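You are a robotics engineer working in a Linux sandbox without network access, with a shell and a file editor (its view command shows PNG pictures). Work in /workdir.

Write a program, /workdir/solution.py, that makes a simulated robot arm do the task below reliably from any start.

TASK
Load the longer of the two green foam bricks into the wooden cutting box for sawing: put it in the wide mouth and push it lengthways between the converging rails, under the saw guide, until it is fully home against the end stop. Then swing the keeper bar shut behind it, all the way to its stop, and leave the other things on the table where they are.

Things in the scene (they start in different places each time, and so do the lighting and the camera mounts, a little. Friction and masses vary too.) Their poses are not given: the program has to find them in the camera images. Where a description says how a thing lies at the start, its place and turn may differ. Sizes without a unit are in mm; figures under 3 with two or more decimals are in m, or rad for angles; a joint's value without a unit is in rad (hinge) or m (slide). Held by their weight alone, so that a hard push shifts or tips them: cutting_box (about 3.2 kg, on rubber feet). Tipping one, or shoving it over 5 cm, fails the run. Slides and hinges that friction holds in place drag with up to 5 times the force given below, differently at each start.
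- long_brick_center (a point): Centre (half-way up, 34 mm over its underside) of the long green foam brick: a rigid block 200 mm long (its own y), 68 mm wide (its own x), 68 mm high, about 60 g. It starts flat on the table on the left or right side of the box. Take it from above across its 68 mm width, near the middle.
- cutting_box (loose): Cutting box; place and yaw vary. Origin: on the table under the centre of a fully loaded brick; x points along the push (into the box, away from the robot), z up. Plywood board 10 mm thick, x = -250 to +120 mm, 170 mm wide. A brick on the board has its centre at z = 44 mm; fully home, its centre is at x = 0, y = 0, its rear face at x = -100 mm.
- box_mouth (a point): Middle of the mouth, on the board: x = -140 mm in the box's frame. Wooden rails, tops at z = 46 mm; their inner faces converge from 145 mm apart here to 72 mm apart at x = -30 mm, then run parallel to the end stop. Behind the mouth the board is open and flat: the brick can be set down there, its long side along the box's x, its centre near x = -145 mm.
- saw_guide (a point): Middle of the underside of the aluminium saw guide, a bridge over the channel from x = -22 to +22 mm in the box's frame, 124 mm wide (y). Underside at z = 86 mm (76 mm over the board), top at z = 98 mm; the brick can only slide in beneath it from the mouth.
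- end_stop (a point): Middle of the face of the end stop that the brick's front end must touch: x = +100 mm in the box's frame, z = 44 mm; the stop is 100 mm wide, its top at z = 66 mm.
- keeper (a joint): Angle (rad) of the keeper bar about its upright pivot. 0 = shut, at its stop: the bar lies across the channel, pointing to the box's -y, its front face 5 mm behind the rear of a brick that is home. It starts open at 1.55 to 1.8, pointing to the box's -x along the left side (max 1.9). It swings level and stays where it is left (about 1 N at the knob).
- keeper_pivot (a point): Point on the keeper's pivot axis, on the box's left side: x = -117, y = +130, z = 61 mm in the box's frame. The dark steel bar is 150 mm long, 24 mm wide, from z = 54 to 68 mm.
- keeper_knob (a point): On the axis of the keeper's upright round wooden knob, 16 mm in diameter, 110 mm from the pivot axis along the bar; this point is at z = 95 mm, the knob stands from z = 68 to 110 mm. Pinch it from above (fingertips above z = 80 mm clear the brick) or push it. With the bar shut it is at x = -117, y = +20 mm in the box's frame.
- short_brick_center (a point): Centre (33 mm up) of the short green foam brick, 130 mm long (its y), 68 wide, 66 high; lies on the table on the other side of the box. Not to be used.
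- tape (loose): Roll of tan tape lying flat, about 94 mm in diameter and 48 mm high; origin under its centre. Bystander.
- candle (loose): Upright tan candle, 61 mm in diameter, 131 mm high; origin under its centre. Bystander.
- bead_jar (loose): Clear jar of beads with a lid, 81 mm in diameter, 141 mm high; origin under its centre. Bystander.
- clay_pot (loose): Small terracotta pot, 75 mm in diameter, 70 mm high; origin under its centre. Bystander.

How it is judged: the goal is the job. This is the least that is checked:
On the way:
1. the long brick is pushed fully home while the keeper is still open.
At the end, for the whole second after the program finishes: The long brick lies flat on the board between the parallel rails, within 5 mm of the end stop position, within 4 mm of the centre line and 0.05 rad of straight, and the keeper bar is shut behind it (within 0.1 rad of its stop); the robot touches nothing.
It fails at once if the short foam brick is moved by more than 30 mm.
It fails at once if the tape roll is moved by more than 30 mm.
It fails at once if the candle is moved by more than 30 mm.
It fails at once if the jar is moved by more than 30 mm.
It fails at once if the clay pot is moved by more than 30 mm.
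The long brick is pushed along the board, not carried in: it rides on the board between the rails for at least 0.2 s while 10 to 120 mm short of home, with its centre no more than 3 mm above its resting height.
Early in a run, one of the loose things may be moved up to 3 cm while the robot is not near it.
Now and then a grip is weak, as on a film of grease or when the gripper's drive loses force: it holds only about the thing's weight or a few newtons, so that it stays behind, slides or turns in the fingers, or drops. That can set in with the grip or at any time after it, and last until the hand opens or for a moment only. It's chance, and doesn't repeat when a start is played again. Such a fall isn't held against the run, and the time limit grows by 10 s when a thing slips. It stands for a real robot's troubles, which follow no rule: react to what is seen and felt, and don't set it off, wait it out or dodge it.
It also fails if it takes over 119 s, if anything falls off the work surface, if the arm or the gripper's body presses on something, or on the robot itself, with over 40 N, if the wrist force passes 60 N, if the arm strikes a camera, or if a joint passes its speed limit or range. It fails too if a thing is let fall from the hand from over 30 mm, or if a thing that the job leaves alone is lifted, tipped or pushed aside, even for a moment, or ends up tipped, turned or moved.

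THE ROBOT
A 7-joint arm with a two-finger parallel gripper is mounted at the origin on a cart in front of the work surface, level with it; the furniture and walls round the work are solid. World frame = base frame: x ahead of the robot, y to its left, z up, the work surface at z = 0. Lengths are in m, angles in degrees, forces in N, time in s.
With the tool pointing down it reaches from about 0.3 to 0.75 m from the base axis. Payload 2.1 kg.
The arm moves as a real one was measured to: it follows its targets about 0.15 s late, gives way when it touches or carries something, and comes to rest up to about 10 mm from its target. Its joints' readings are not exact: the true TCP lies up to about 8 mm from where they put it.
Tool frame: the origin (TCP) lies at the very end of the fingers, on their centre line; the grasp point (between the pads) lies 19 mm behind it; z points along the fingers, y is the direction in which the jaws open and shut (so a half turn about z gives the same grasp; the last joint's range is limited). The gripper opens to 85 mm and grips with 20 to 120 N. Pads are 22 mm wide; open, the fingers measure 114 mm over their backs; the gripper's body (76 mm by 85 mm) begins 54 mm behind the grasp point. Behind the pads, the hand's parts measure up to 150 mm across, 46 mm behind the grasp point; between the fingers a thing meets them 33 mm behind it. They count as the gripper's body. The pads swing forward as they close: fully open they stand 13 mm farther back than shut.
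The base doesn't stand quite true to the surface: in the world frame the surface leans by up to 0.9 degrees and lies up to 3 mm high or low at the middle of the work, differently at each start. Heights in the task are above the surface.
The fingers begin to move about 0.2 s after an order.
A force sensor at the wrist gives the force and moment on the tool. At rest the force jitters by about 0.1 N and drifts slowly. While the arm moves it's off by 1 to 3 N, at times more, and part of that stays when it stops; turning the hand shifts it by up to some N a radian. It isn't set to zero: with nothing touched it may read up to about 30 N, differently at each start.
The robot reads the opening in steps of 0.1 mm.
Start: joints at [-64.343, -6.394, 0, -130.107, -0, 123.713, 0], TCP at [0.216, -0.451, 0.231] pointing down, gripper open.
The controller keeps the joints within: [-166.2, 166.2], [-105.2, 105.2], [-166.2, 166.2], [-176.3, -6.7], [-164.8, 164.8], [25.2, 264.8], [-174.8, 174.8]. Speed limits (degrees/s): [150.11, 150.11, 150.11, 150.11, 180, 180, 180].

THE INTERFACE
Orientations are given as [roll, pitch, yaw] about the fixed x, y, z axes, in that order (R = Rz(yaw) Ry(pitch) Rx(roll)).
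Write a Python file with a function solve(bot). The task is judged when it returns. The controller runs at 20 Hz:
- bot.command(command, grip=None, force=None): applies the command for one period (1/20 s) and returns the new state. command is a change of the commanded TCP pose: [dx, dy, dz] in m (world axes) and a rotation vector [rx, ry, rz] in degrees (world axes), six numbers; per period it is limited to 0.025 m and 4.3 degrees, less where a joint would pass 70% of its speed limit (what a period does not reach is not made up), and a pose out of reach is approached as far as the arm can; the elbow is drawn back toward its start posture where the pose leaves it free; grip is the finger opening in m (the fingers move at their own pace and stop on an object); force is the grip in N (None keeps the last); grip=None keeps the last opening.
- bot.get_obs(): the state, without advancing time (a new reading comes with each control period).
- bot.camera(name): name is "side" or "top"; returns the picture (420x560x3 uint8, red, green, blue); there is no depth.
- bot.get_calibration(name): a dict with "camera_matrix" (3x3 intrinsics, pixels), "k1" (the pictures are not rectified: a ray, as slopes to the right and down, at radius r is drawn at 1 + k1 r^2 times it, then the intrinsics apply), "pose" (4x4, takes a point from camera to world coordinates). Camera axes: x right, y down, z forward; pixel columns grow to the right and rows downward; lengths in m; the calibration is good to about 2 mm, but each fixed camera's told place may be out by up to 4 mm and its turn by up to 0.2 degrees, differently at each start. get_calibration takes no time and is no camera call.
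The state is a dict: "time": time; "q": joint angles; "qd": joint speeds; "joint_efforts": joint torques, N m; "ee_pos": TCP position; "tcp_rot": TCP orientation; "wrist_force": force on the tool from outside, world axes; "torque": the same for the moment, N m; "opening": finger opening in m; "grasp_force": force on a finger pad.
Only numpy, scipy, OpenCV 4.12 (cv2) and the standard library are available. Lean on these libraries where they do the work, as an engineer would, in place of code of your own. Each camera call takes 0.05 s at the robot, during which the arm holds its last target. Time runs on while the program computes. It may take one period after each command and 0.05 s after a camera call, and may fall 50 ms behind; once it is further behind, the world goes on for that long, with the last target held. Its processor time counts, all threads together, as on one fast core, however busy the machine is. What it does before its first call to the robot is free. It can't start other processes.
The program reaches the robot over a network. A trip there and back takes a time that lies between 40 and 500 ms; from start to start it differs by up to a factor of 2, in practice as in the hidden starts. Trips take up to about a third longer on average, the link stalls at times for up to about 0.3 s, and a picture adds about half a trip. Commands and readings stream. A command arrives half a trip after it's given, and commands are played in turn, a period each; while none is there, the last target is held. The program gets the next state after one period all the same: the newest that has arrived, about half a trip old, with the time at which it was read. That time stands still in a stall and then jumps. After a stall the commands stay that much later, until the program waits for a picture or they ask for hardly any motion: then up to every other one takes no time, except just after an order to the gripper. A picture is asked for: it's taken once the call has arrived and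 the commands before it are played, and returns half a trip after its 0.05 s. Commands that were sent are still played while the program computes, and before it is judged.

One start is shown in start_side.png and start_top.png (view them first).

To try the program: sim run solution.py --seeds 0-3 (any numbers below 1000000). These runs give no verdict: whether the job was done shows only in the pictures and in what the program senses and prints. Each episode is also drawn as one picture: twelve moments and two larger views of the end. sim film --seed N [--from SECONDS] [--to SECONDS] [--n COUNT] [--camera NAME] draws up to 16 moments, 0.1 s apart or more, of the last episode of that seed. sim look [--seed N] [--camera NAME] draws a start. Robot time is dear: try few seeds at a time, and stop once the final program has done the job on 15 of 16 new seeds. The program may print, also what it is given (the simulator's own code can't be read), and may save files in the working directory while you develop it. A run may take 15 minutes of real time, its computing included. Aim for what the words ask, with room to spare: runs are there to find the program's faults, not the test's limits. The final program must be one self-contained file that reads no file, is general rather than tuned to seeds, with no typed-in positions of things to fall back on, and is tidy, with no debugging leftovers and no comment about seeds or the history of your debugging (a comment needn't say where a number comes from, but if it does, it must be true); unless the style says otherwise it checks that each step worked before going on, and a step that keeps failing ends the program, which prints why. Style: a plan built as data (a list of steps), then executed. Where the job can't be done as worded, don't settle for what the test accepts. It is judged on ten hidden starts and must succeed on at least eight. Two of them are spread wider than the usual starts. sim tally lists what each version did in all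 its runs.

View /workdir/start_side.png

View /workdir/start_top.png

```bash
cd /workdir; ls -la; sim --help; nproc; python3 -c "import cv2,scipy,numpy;print(cv2.__version__,scipy.__version__,numpy.__version__)"
```

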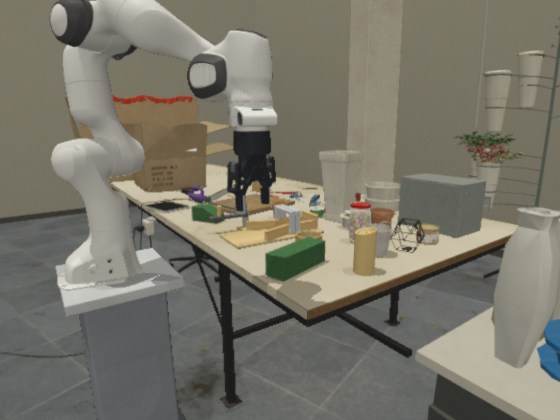

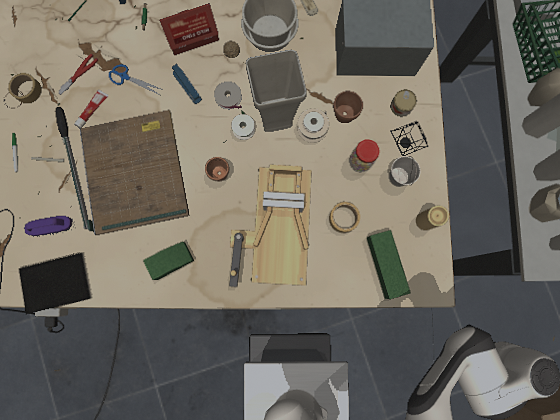

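```text
total 612
drwxr-xr-x  3 agent agent   4096 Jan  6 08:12 .
drwxr-xr-x 23 root  root    4096 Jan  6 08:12 ..
drwxr-xr-x  2 agent agent   4096 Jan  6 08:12 pics
-rw-r--r--  1 agent agent 292911 Jan  1  1970 start_side.png
-rw-r--r--  1 agent agent 316422 Jan  1  1970 start_top.png
usage: sim [-h] {run,look,film,tally} ...

positional arguments:
  {run,look,film,tally}

options:
  -h, --help            show this help message and exit
4
4.12.0 1.16.1 2.3.5
```

```bash
cd /workdir; for c in run look film tally; do sim $c --help; done; ls pics; sim look --seed 1; sim look --seed 2 --camera top
```

```bash
cd /workdir; python3 -c "
import cv2
a=cv2.imread('start_top.png');print(a.shape)
cv2.imwrite('/tmp/a.png',cv2.resize(a[130:320,130:460],None,fx=4,fy=4,interpolation=cv2.INTER_CUBIC))
a=cv2.imread('start_side.png')
cv2.imwrite('/tmp/b.png',cv2.resize(a[160:300,170:400],None,fx=6,fy=6,interpolation=cv2.INTER_CUBIC))"
```

View /tmp/a.png

View /tmp/b.png

```text
usage: sim run [-h] [--seeds SEEDS] [--film] program

positional arguments:
  program

options:
  -h, --help     show this help message and exit
  --seeds SEEDS
  --film
usage: sim look [-h] [--seed SEED] [--camera CAMERA]

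options:
  -h, --help       show this help message and exit
  --seed SEED
  --camera CAMERA
usage: sim film [-h] [--seed SEED] [--from START] [--to STOP] [--n N]
                [--camera CAMERA]

options:
  -h, --help       show this help message and exit
  --seed SEED
  --from START
  --to STOP
  --n N
  --camera CAMERA
usage: sim tally [-h] [program]

positional arguments:
  program

options:
  -h, --help  show this help message and exit
picture: /workdir/pics/look_1.png
picture: /workdir/pics/look_2.png
```

```text
(420, 560, 3)
```

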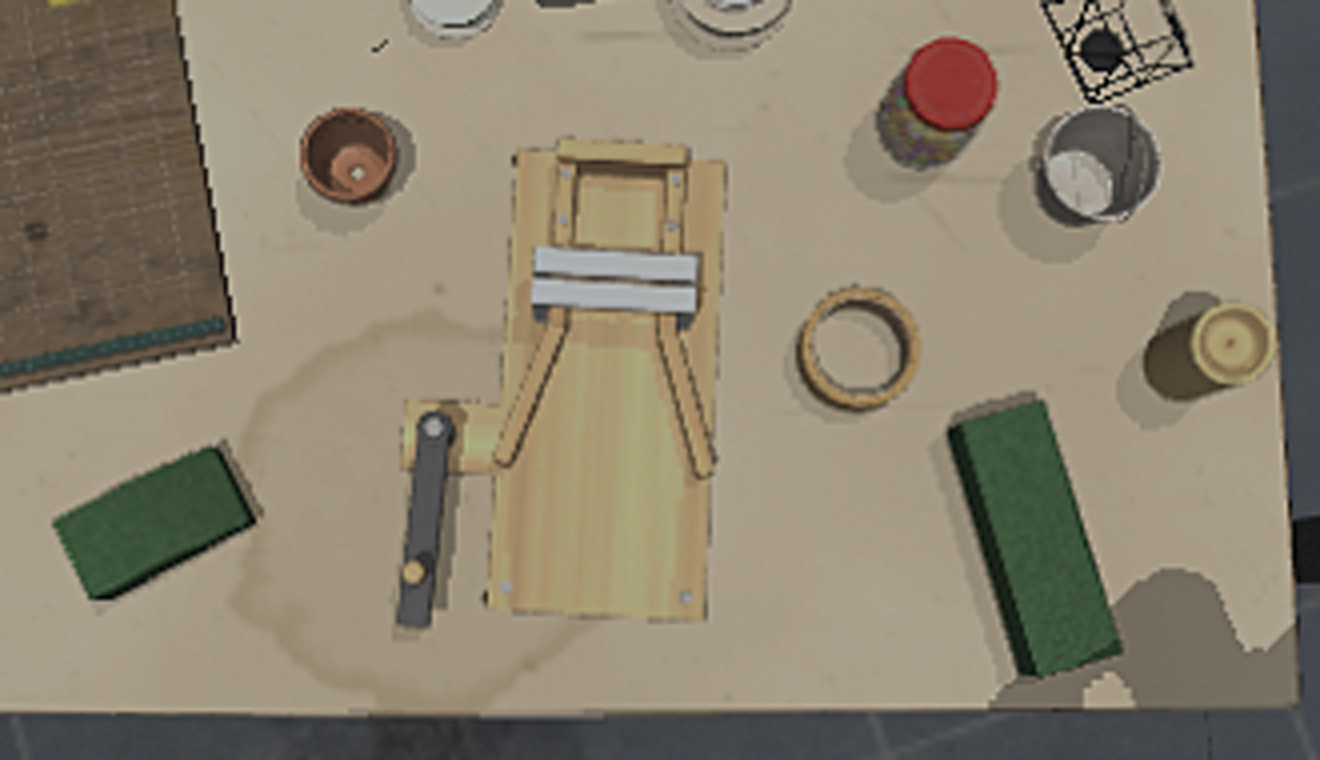

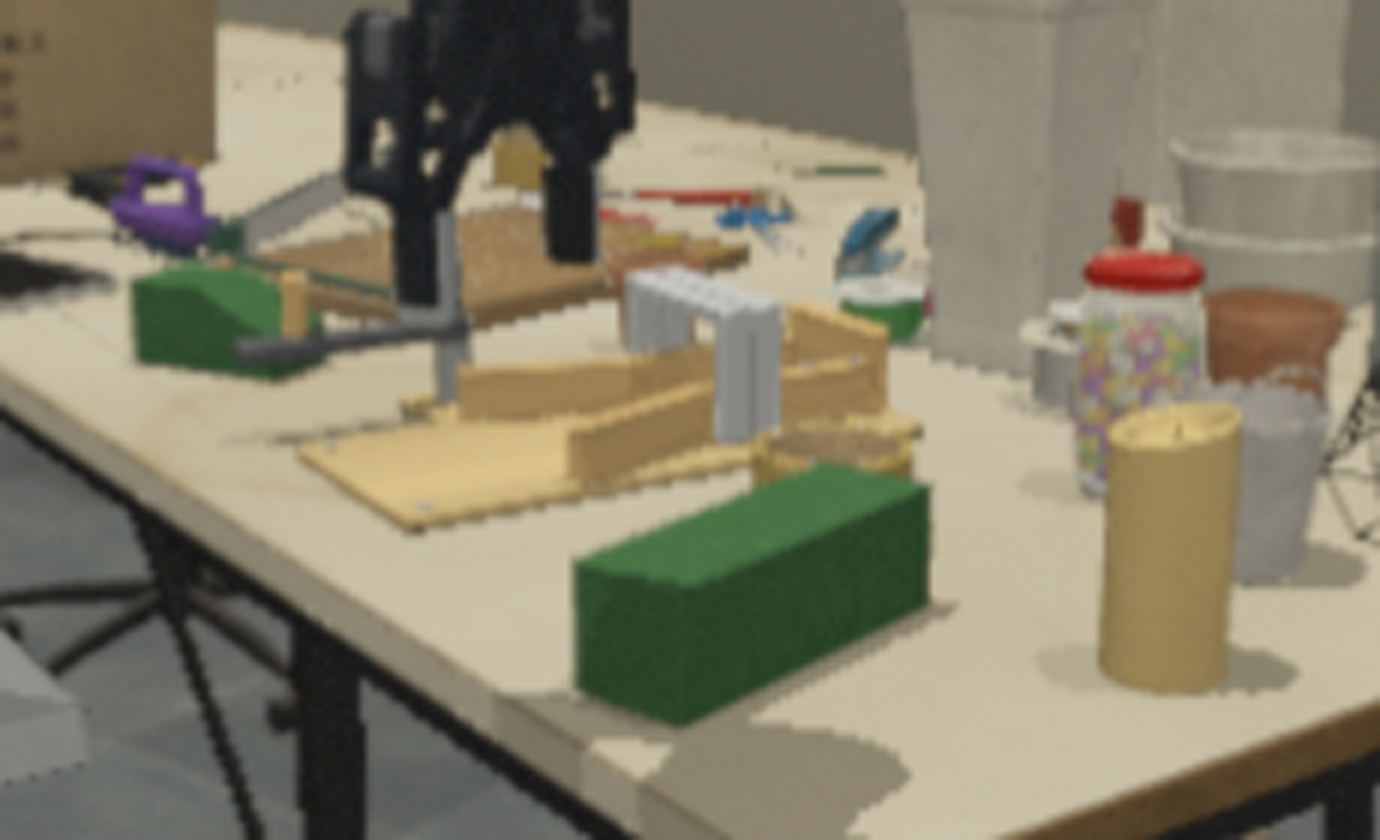

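```bash
cd /workdir; mkdir -p dev data; cat > dev/cap.py <<'E'
import numpy as np, pickle, time, os
def solve(bot):
    o=bot.get_obs()
    d={'obs':o}
    for n in('top','side'):
        d[n]=bot.camera(n); d[n+'_cal']=bot.get_calibration(n)
    print(o, d['top_cal'], d['side_cal'])
    k=len(os.listdir('/workdir/data'))
    pickle.dump(d,open('/workdir/data/cap_%d.pkl'%(time.time()*1000),'wb'))
E
time sim run dev/cap.py --seeds 0-1; ls data pics
for s in 3 4 5 6 7 8 9 10 11 12 13 14; do sim look --seed $s --camera top >/dev/null; done; python3 -c "
import cv2;print(cv2.imread('pics/look_1.png').shape,cv2.imread('pics/look_3.png').shape)"
```

```text
seed 0: ran (1.98 s)
  peaks (forces smoothed over 0.04 s; joint_speed as a share of its limit): {'wrist_N': 0.06, 'joint_speed': 0.0}
  printed:
    {'time': 0.0, 'q': array([-6.43445609e+01, -6.43283267e+00,  2.68375219e-03, -1.30154663e+02,
           -4.60795116e-06,  1.23702706e+02,  2.65097607e-03]), 'qd': array([-0.09518095, -0.04763647, -0.06916094, -0.00898747,  0.05004824,
            0.14656319,  0.01510254]), 'joint_efforts': array([-1.04896428e-01, -2.65326218e+01, -1.87183602e-01,  2.29824576e+01,
            6.62915239e-01,  2.43744427e+00, -1.32992360e-02]), 'ee_pos': array([ 0.2163579 , -0.45040227,  0.23126104]), 'tcp_rot': array([ 1.79999695e+02,  1.91244040e-02, -6.43445426e+01]), 'wrist_force': array([  3.76388222,   7.31843508, -12.26375294]), 'torque': array([ 0.21873758, -0.0112207 ,  0.0583992 ]), 'grasp_force': 0.0, 'opening': 0.085386} {'camera_matrix': array([[460.07633353,   0.        , 280.28426058],
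           [  0.        , 460.07633353, 206.22065772],
           [  0.        ,   0.        ,   1.        ]]), 'k1': -0.06919358738278279, 'pose': array([[ 0.00400725, -0.98296458,  0.18375142,  0.3812144 ],
           [-0.99997464, -0.002857  ,  0.00652412,  0.04703508],
           [-0.005888  , -0.1837729 , -0.98295109,  1.46253207],
           [ 0.        ,  0.        ,  0.        ,  1.        ]])} {'camera_matrix': array([[367.41955433,   0.        , 282.58885698],
           [  0.        , 367.41955433, 212.99536481],
           [  0.        ,   0.        ,   1.        ]]), 'k1': -0.04709054283019612, 'pose': array([[ 0.81110463, -0.13891298,  0.56816588, -0.18154463],
           [-0.58429662, -0.14828593,  0.79787765, -1.1027592 ],
           [-0.02658455, -0.97913966, -0.20144179,  0.37471134],
           [ 0.        ,  0.        ,  0.        ,  1.        ]])}
seed 1: ran (2.38 s)
  peaks (forces smoothed over 0.04 s; joint_speed as a share of its limit): {'wrist_N': 0.04, 'joint_speed': 0.0}
  printed:
    {'time': 0.0, 'q': array([-6.43428725e+01, -6.43128652e+00,  3.10319898e-04, -1.30156390e+02,
            4.72897312e-04,  1.23707232e+02, -7.11954155e-04]), 'qd': array([-0.08282737, -0.00413752,  0.09469585,  0.09694188,  0.06725882,
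            0.08821239,  0.05444887]), 'joint_efforts': array([ 2.99065345e-01, -2.65907056e+01,  2.62129537e-01,  2.29761344e+01,
            6.82601478e-01,  2.43746418e+00, -1.38507811e-02]), 'ee_pos': array([ 0.2163573 , -0.45040987,  0.23124084]), 'tcp_rot': array([-1.79999641e+02,  1.78716582e-02, -6.43421146e+01]), 'wrist_force': array([ 1.11311328, -6.91680617, -3.16075375]), 'torque': array([ 0.01835583, -0.00543782,  0.00090683]), 'grasp_force': 0.0, 'opening': 0.085386} {'camera_matrix': array([[460.07633353,   0.        , 280.28426058],
           [  0.        , 460.07633353, 206.22065772],
           [  0.        ,   0.        ,   1.        ]]), 'k1': -0.06919358738278279, 'pose': array([[-0.01908487, -0.98867646,  0.14884433,  0.4011961 ],
           [-0.99980325,  0.01806697, -0.0081879 ,  0.04899732],
           [ 0.00540601, -0.14897131, -0.98882674,  1.45959874],
           [ 0.        ,  0.        ,  0.        ,  1.        ]])} {'camera_matrix': array([[367.41955433,   0.        , 282.58885698],
           [  0.        , 367.41955433, 212.99536481],
           [  0.        ,   0.        ,   1.        ]]), 'k1': -0.04709054283019612, 'pose': array([[ 0.81559794, -0.15723867,  0.55684468, -0.15902135],
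           [-0.57829032, -0.18907636,  0.79361857, -1.09405572],
           [-0.01950136, -0.96929156, -0.2451399 ,  0.41493918],
           [ 0.        ,  0.        ,  0.        ,  1.        ]])}
2 run
data:
cap_1799223250287.pkl
cap_1799223251623.pkl

pics:
look_1.png
look_2.png
(420, 560, 3) (420, 560, 3)

real	0m11.936s
user	0m0.058s
sys	0m0.015s
```

```bash
cd /workdir; ls pics; python3 -c "
import cv2,numpy as np
ims=[cv2.imread('pics/look_%d.png'%s)[90:340,90:490] for s in range(3,15)]
cv2.imwrite('/tmp/a.png',np.vstack([np.hstack(ims[i*4:i*4+4]) for i in range(3)]))"; sim tally
```

```text
look_1.png
look_10.png
look_11.png
look_12.png
look_13.png
look_14.png
look_2.png
look_3.png
look_4.png
look_5.png
look_6.png
look_7.png
look_8.png
look_9.png
version 1, dev/cap.py: 2 runs, on seeds 0-1; peak wrist force 0 N, highest fall 0 mm, largest shift of a thing to be left alone 0 mm
The program as it stands hasn't run.
```

View /tmp/a.png

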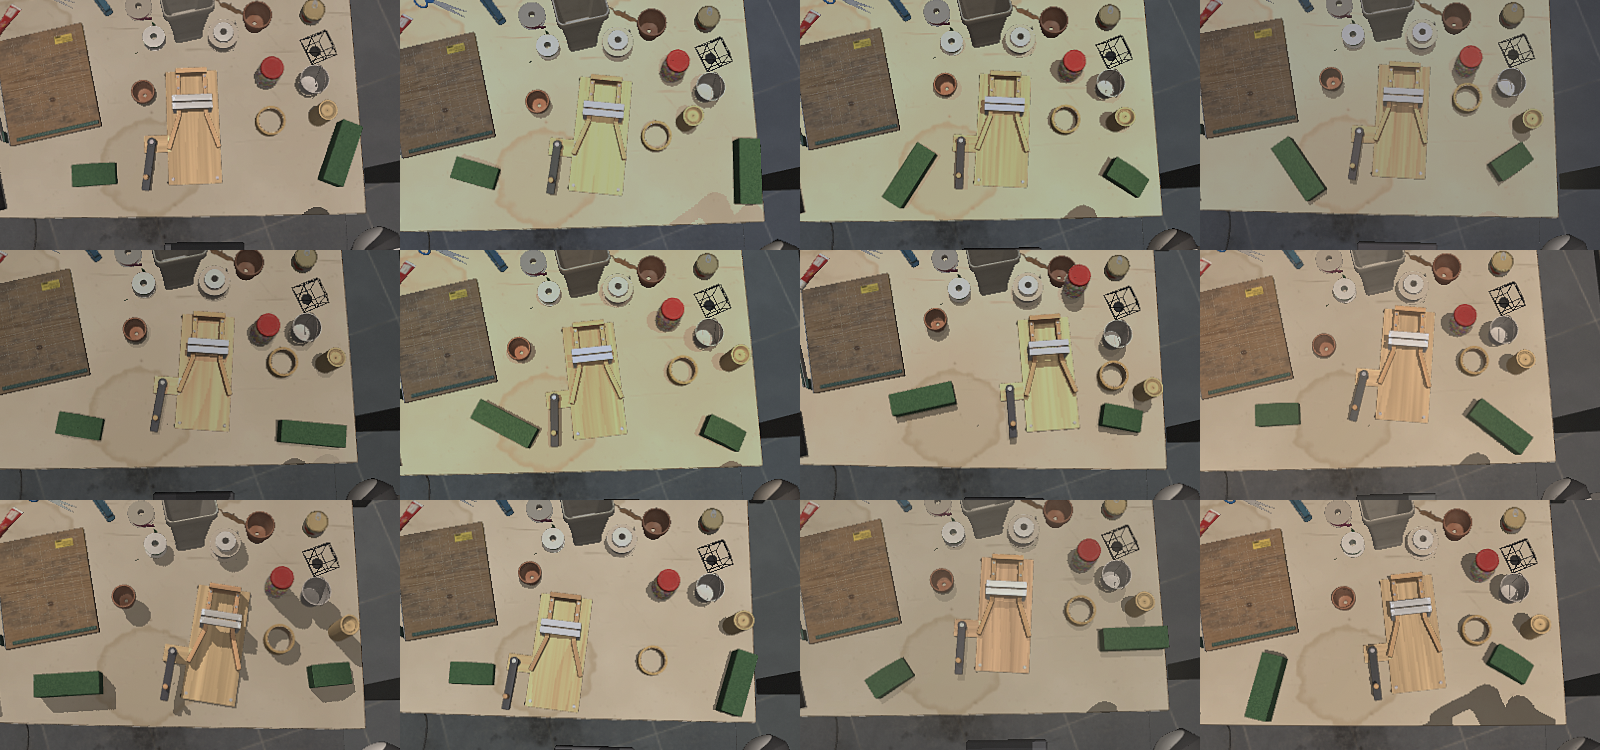

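```bash
cd /workdir; sed -i '/print/d' dev/cap.py; sim run dev/cap.py --seeds 2-13 | grep ran; cd data; i=0; for f in $(ls cap_*|sort); do mv $f s$i.pkl; i=$((i+1)); done; ls; cd ..
cat > dev/common.py <<'E'
import numpy as np, cv2, pickle
def load(i): return pickle.load(open('/workdir/data/s%d.pkl'%i,'rb'))
def proj(cal,P):
    T=np.asarray(cal['pose']);K=cal['camera_matrix']
    c=(np.asarray(P)-T[:3,3])@T[:3,:3]; s=c[...,:2]/c[...,2:]
    s=s*(1+cal['k1']*(s**2).sum(-1,keepdims=True))
    return s*K[0][0]+K[:2,2]
def rect(img,cal,z,x0,x1,y0,y1,res):
    xs=np.arange(x1,x0,-res);ys=np.arange(y1,y0,-res)
    X,Y=np.meshgrid(xs,ys,indexing='ij')
    uv=proj(cal,np.stack([X,Y,np.full_like(X,z)],-1)).astype('f4')
    return cv2.remap(img,uv[...,0],uv[...,1],cv2.INTER_CUBIC)
E
cd dev; python3 -c "
from common import *
ims=[]
for i in range(14):
    d=load(i); r=rect(d['top'],d['top_cal'],0.01,0.25,0.95,-0.6,0.6,0.003)[...,::-1].copy()
    for x in np.arange(.3,.95,.1): cv2.line(r,(0,int((.95-x)/.003)),(8,int((.95-x)/.003)),(0,0,255))
    cv2.putText(r,str(i),(10,20),0,.6,(0,0,255),2);ims.append(r)
ims+=[ims[0]*0]*2
cv2.imwrite('/tmp/a.png',np.vstack([np.hstack(ims[i*4:i*4+4]) for i in range(4)]))
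ims=[load(i)['side'][150:310,150:450,::-1] for i in range(14)];ims+=[ims[0]*0]*2
cv2.imwrite('/tmp/b.png',cv2.resize(np.vstack([np.hstack(ims[i*4:i*4+4]) for i in range(4)]),None,fx=1.5,fy=1.5))
"
```

View /tmp/a.png

View /tmp/b.png

```text
seed 2: ran (2.11 s)
seed 3: ran (2.05 s)
seed 4: ran (1.99 s)
seed 5: ran (2.43 s)
seed 6: ran (1.92 s)
seed 7: ran (2.18 s)
seed 8: ran (2.12 s)
seed 9: ran (1.93 s)
seed 10: ran (2.17 s)
seed 11: ran (2.09 s)
seed 12: ran (2.14 s)
seed 13: ran (2.22 s)
s0.pkl
s1.pkl
s10.pkl
s11.pkl
s12.pkl
s13.pkl
s2.pkl
s3.pkl
s4.pkl
s5.pkl
s6.pkl
s7.pkl
s8.pkl
s9.pkl
```

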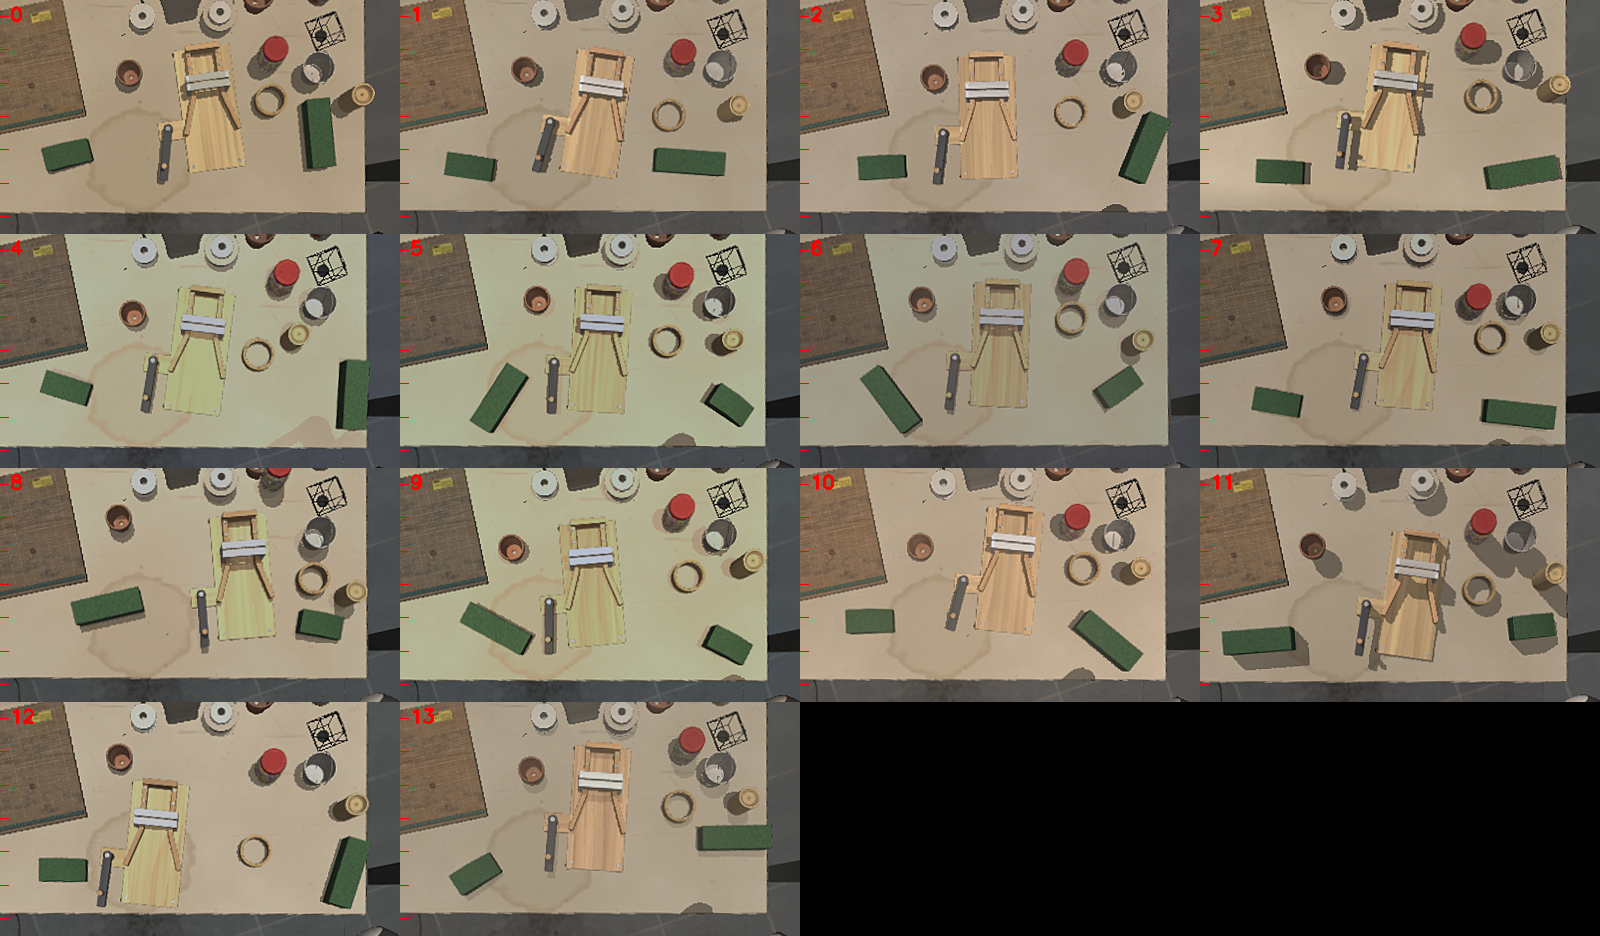

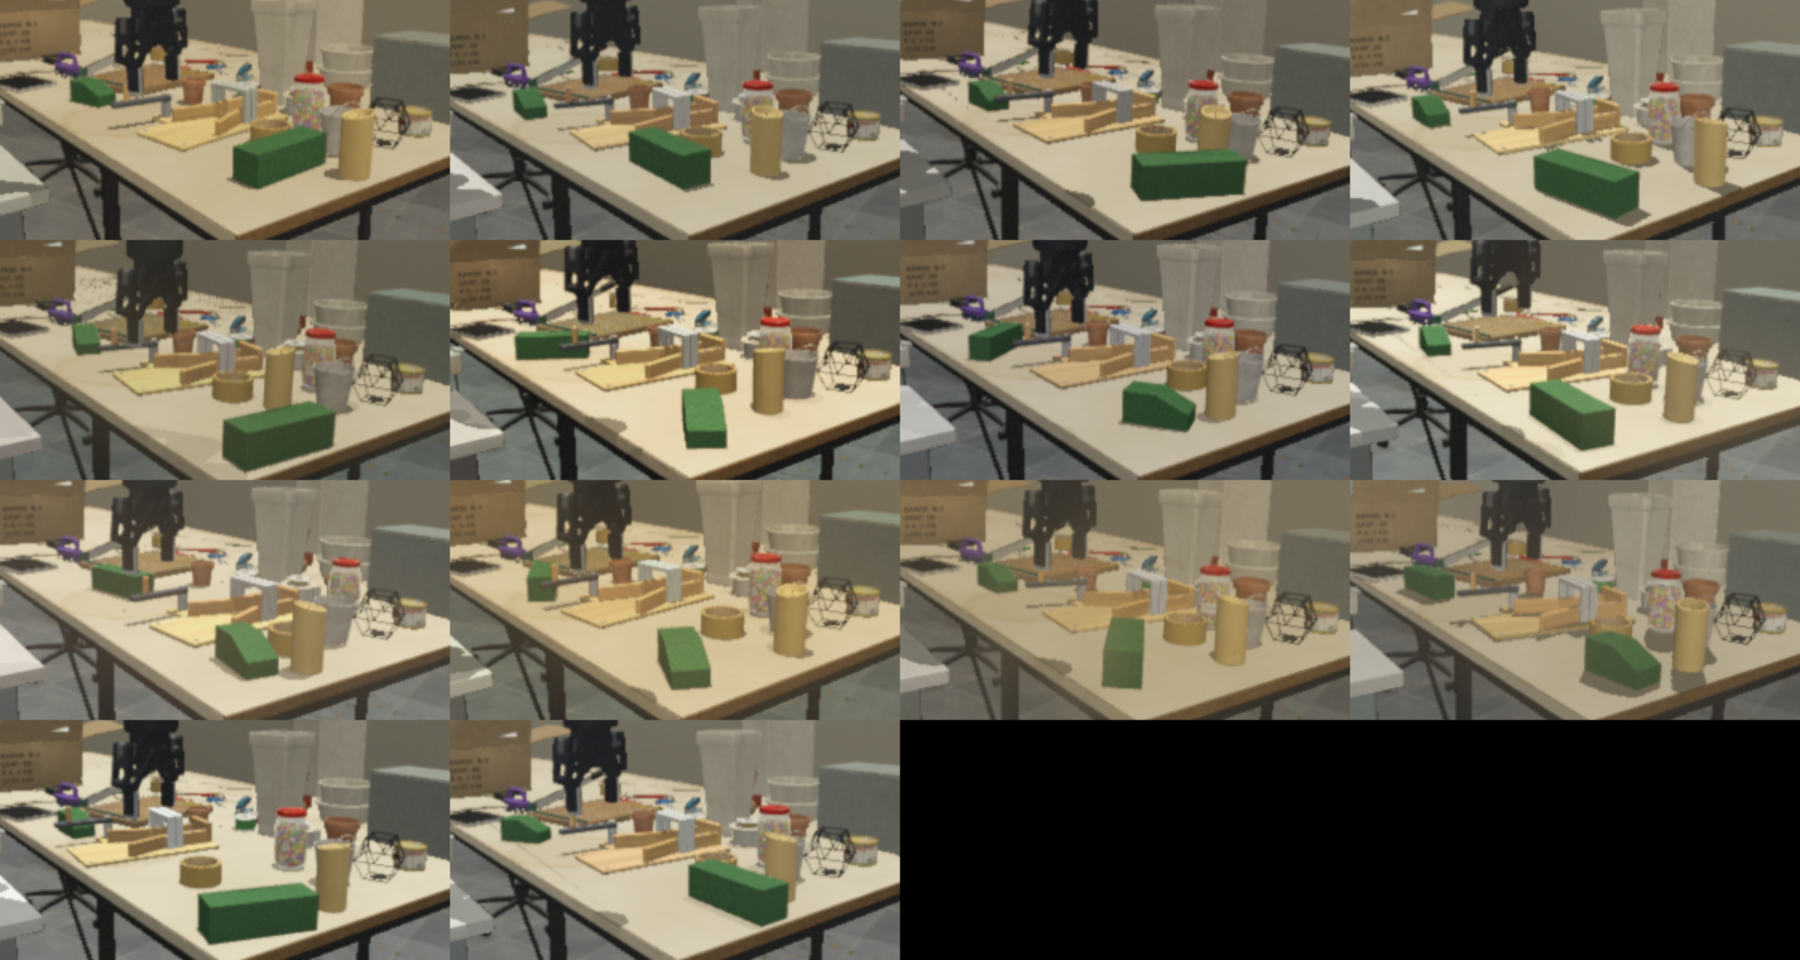

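```bash
cd /workdir/dev; cat > vis.py <<'E'
import numpy as np, cv2
from scipy import ndimage, optimize
from scipy.spatial.transform import Rotation

def rot_z(a):
    c, s = np.cos(a), np.sin(a)
    return np.array([[c, -s, 0], [s, c, 0], [0, 0, 1.0]])

class View:
    def __init__(self, image, cal):
        self.rgb = image.astype(np.float32)
        self.K = np.asarray(cal["camera_matrix"], float)
        self.dist = np.array([cal["k1"], 0, 0, 0.0])
        pose = np.asarray(cal["pose"], float)
        self.R, self.origin = pose[:3, :3], pose[:3, 3]
    def project(self, points):
        c = (np.asarray(points) - self.origin) @ self.R
        s = c[..., :2] / c[..., 2:]
        s = s * (1 + self.dist[0] * (s ** 2).sum(-1, keepdims=True))
        return s * np.diag(self.K)[:2] + self.K[:2, 2]
    def sample(self, channel, points):
        uv = self.project(points).astype(np.float32)
        return cv2.remap(channel, uv[..., 0], uv[..., 1], cv2.INTER_LINEAR)

def grid(x0,x1,y0,y1,z,res):
    X,Y=np.meshgrid(np.arange(x0,x1,res),np.arange(y0,y1,res),indexing='ij')
    return np.stack([X,Y,np.full_like(X,z)],-1)

def coarse(v):
    res=.005
    rgb=v.rgb+4
    blue=np.log(rgb[...,2])-np.log(rgb[...,:2].mean(-1))
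    g0=grid(.25,1.05,-.5,.5,.01,res); g1=g0+[0,0,.088]
    a=v.sample(blue,g0); ref=np.median(a)
    wood=np.clip((ref-a)/.15,-.3,1)
    lum=v.sample(rgb.mean(-1),g1)
    alu=np.clip((v.sample(blue,g1)-ref)/.15,0,1)*(lum>.7*np.median(lum))
    t=grid(-.3,.3001,-.3,.3001,0,res)
    best=(-1e9,)
    for yaw in np.radians(np.arange(-45,46,3)):
        p=t@rot_z(yaw); x,y=p[...,0],p[...,1]
        def box(x0,x1,h,m):
            i=(x>x0)&(x<x1)&(abs(y)<h); o=(x>x0-m)&(x<x1+m)&(abs(y)<h+m)&~i
            return (i/i.sum()-o/o.sum()).astype('f4')
        s=cv2.filter2D(wood.astype('f4'),-1,box(-.25,.12,.085,.02),borderType=cv2.BORDER_CONSTANT)+cv2.filter2D(alu.astype('f4'),-1,box(-.022,.022,.062,.02),borderType=cv2.BORDER_CONSTANT)
        i=np.unravel_index(s.argmax(),s.shape)
        if s[i]>best[0]: best=(s[i],g0[i][0],g0[i][1],yaw)
    return best
E
cat > t1.py <<'E'
from common import *
from vis import *
import time
acc={z:0 for z in(.01,.046,.068,.098)}
for i in range(14):
    d=load(i);v=View(d['top'],d['top_cal']);t=time.time();b=coarse(v);print(i,np.round(b,3),time.time()-t)
    for z in acc:
        g=grid(-.3,.15,-.12,.2,z,.0008)[::-1,::-1]@rot_z(b[3]).T+[b[1],b[2],0]
        acc[z]=acc[z]+v.sample(v.rgb,g)/14
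cv2.imwrite('/tmp/a.png',np.hstack(list(acc.values()))[...,::-1].astype('u1'))
E
python3 t1.py
```

View /tmp/a.png

```text
0 [ 1.344  0.69  -0.015  0.157] 0.8187675476074219
1 [ 1.356  0.675  0.    -0.157] 0.8588101863861084
2 [1.384 0.665 0.04  0.052] 0.8884406089782715
3 [ 1.467  0.69   0.015 -0.105] 0.7766368389129639
4 [ 1.422  0.665 -0.005 -0.105] 0.7774713039398193
5 [ 1.443  0.665 -0.005 -0.052] 0.76800537109375
6 [ 1.426  0.685 -0.005 -0.052] 0.7714345455169678
7 [ 1.388  0.68  -0.03  -0.052] 0.773151159286499
8 [ 1.426  0.69  -0.12   0.105] 0.7768998146057129
9 [1.487 0.67  0.03  0.105] 0.7773261070251465
10 [ 1.478  0.71  -0.035 -0.105] 0.7888803482055664
11 [ 1.349  0.63  -0.045 -0.157] 0.7814178466796875
12 [ 1.443  0.59   0.13  -0.105] 0.78031325340271
13 [ 1.364  0.695  0.    -0.052] 0.7745287418365479
```

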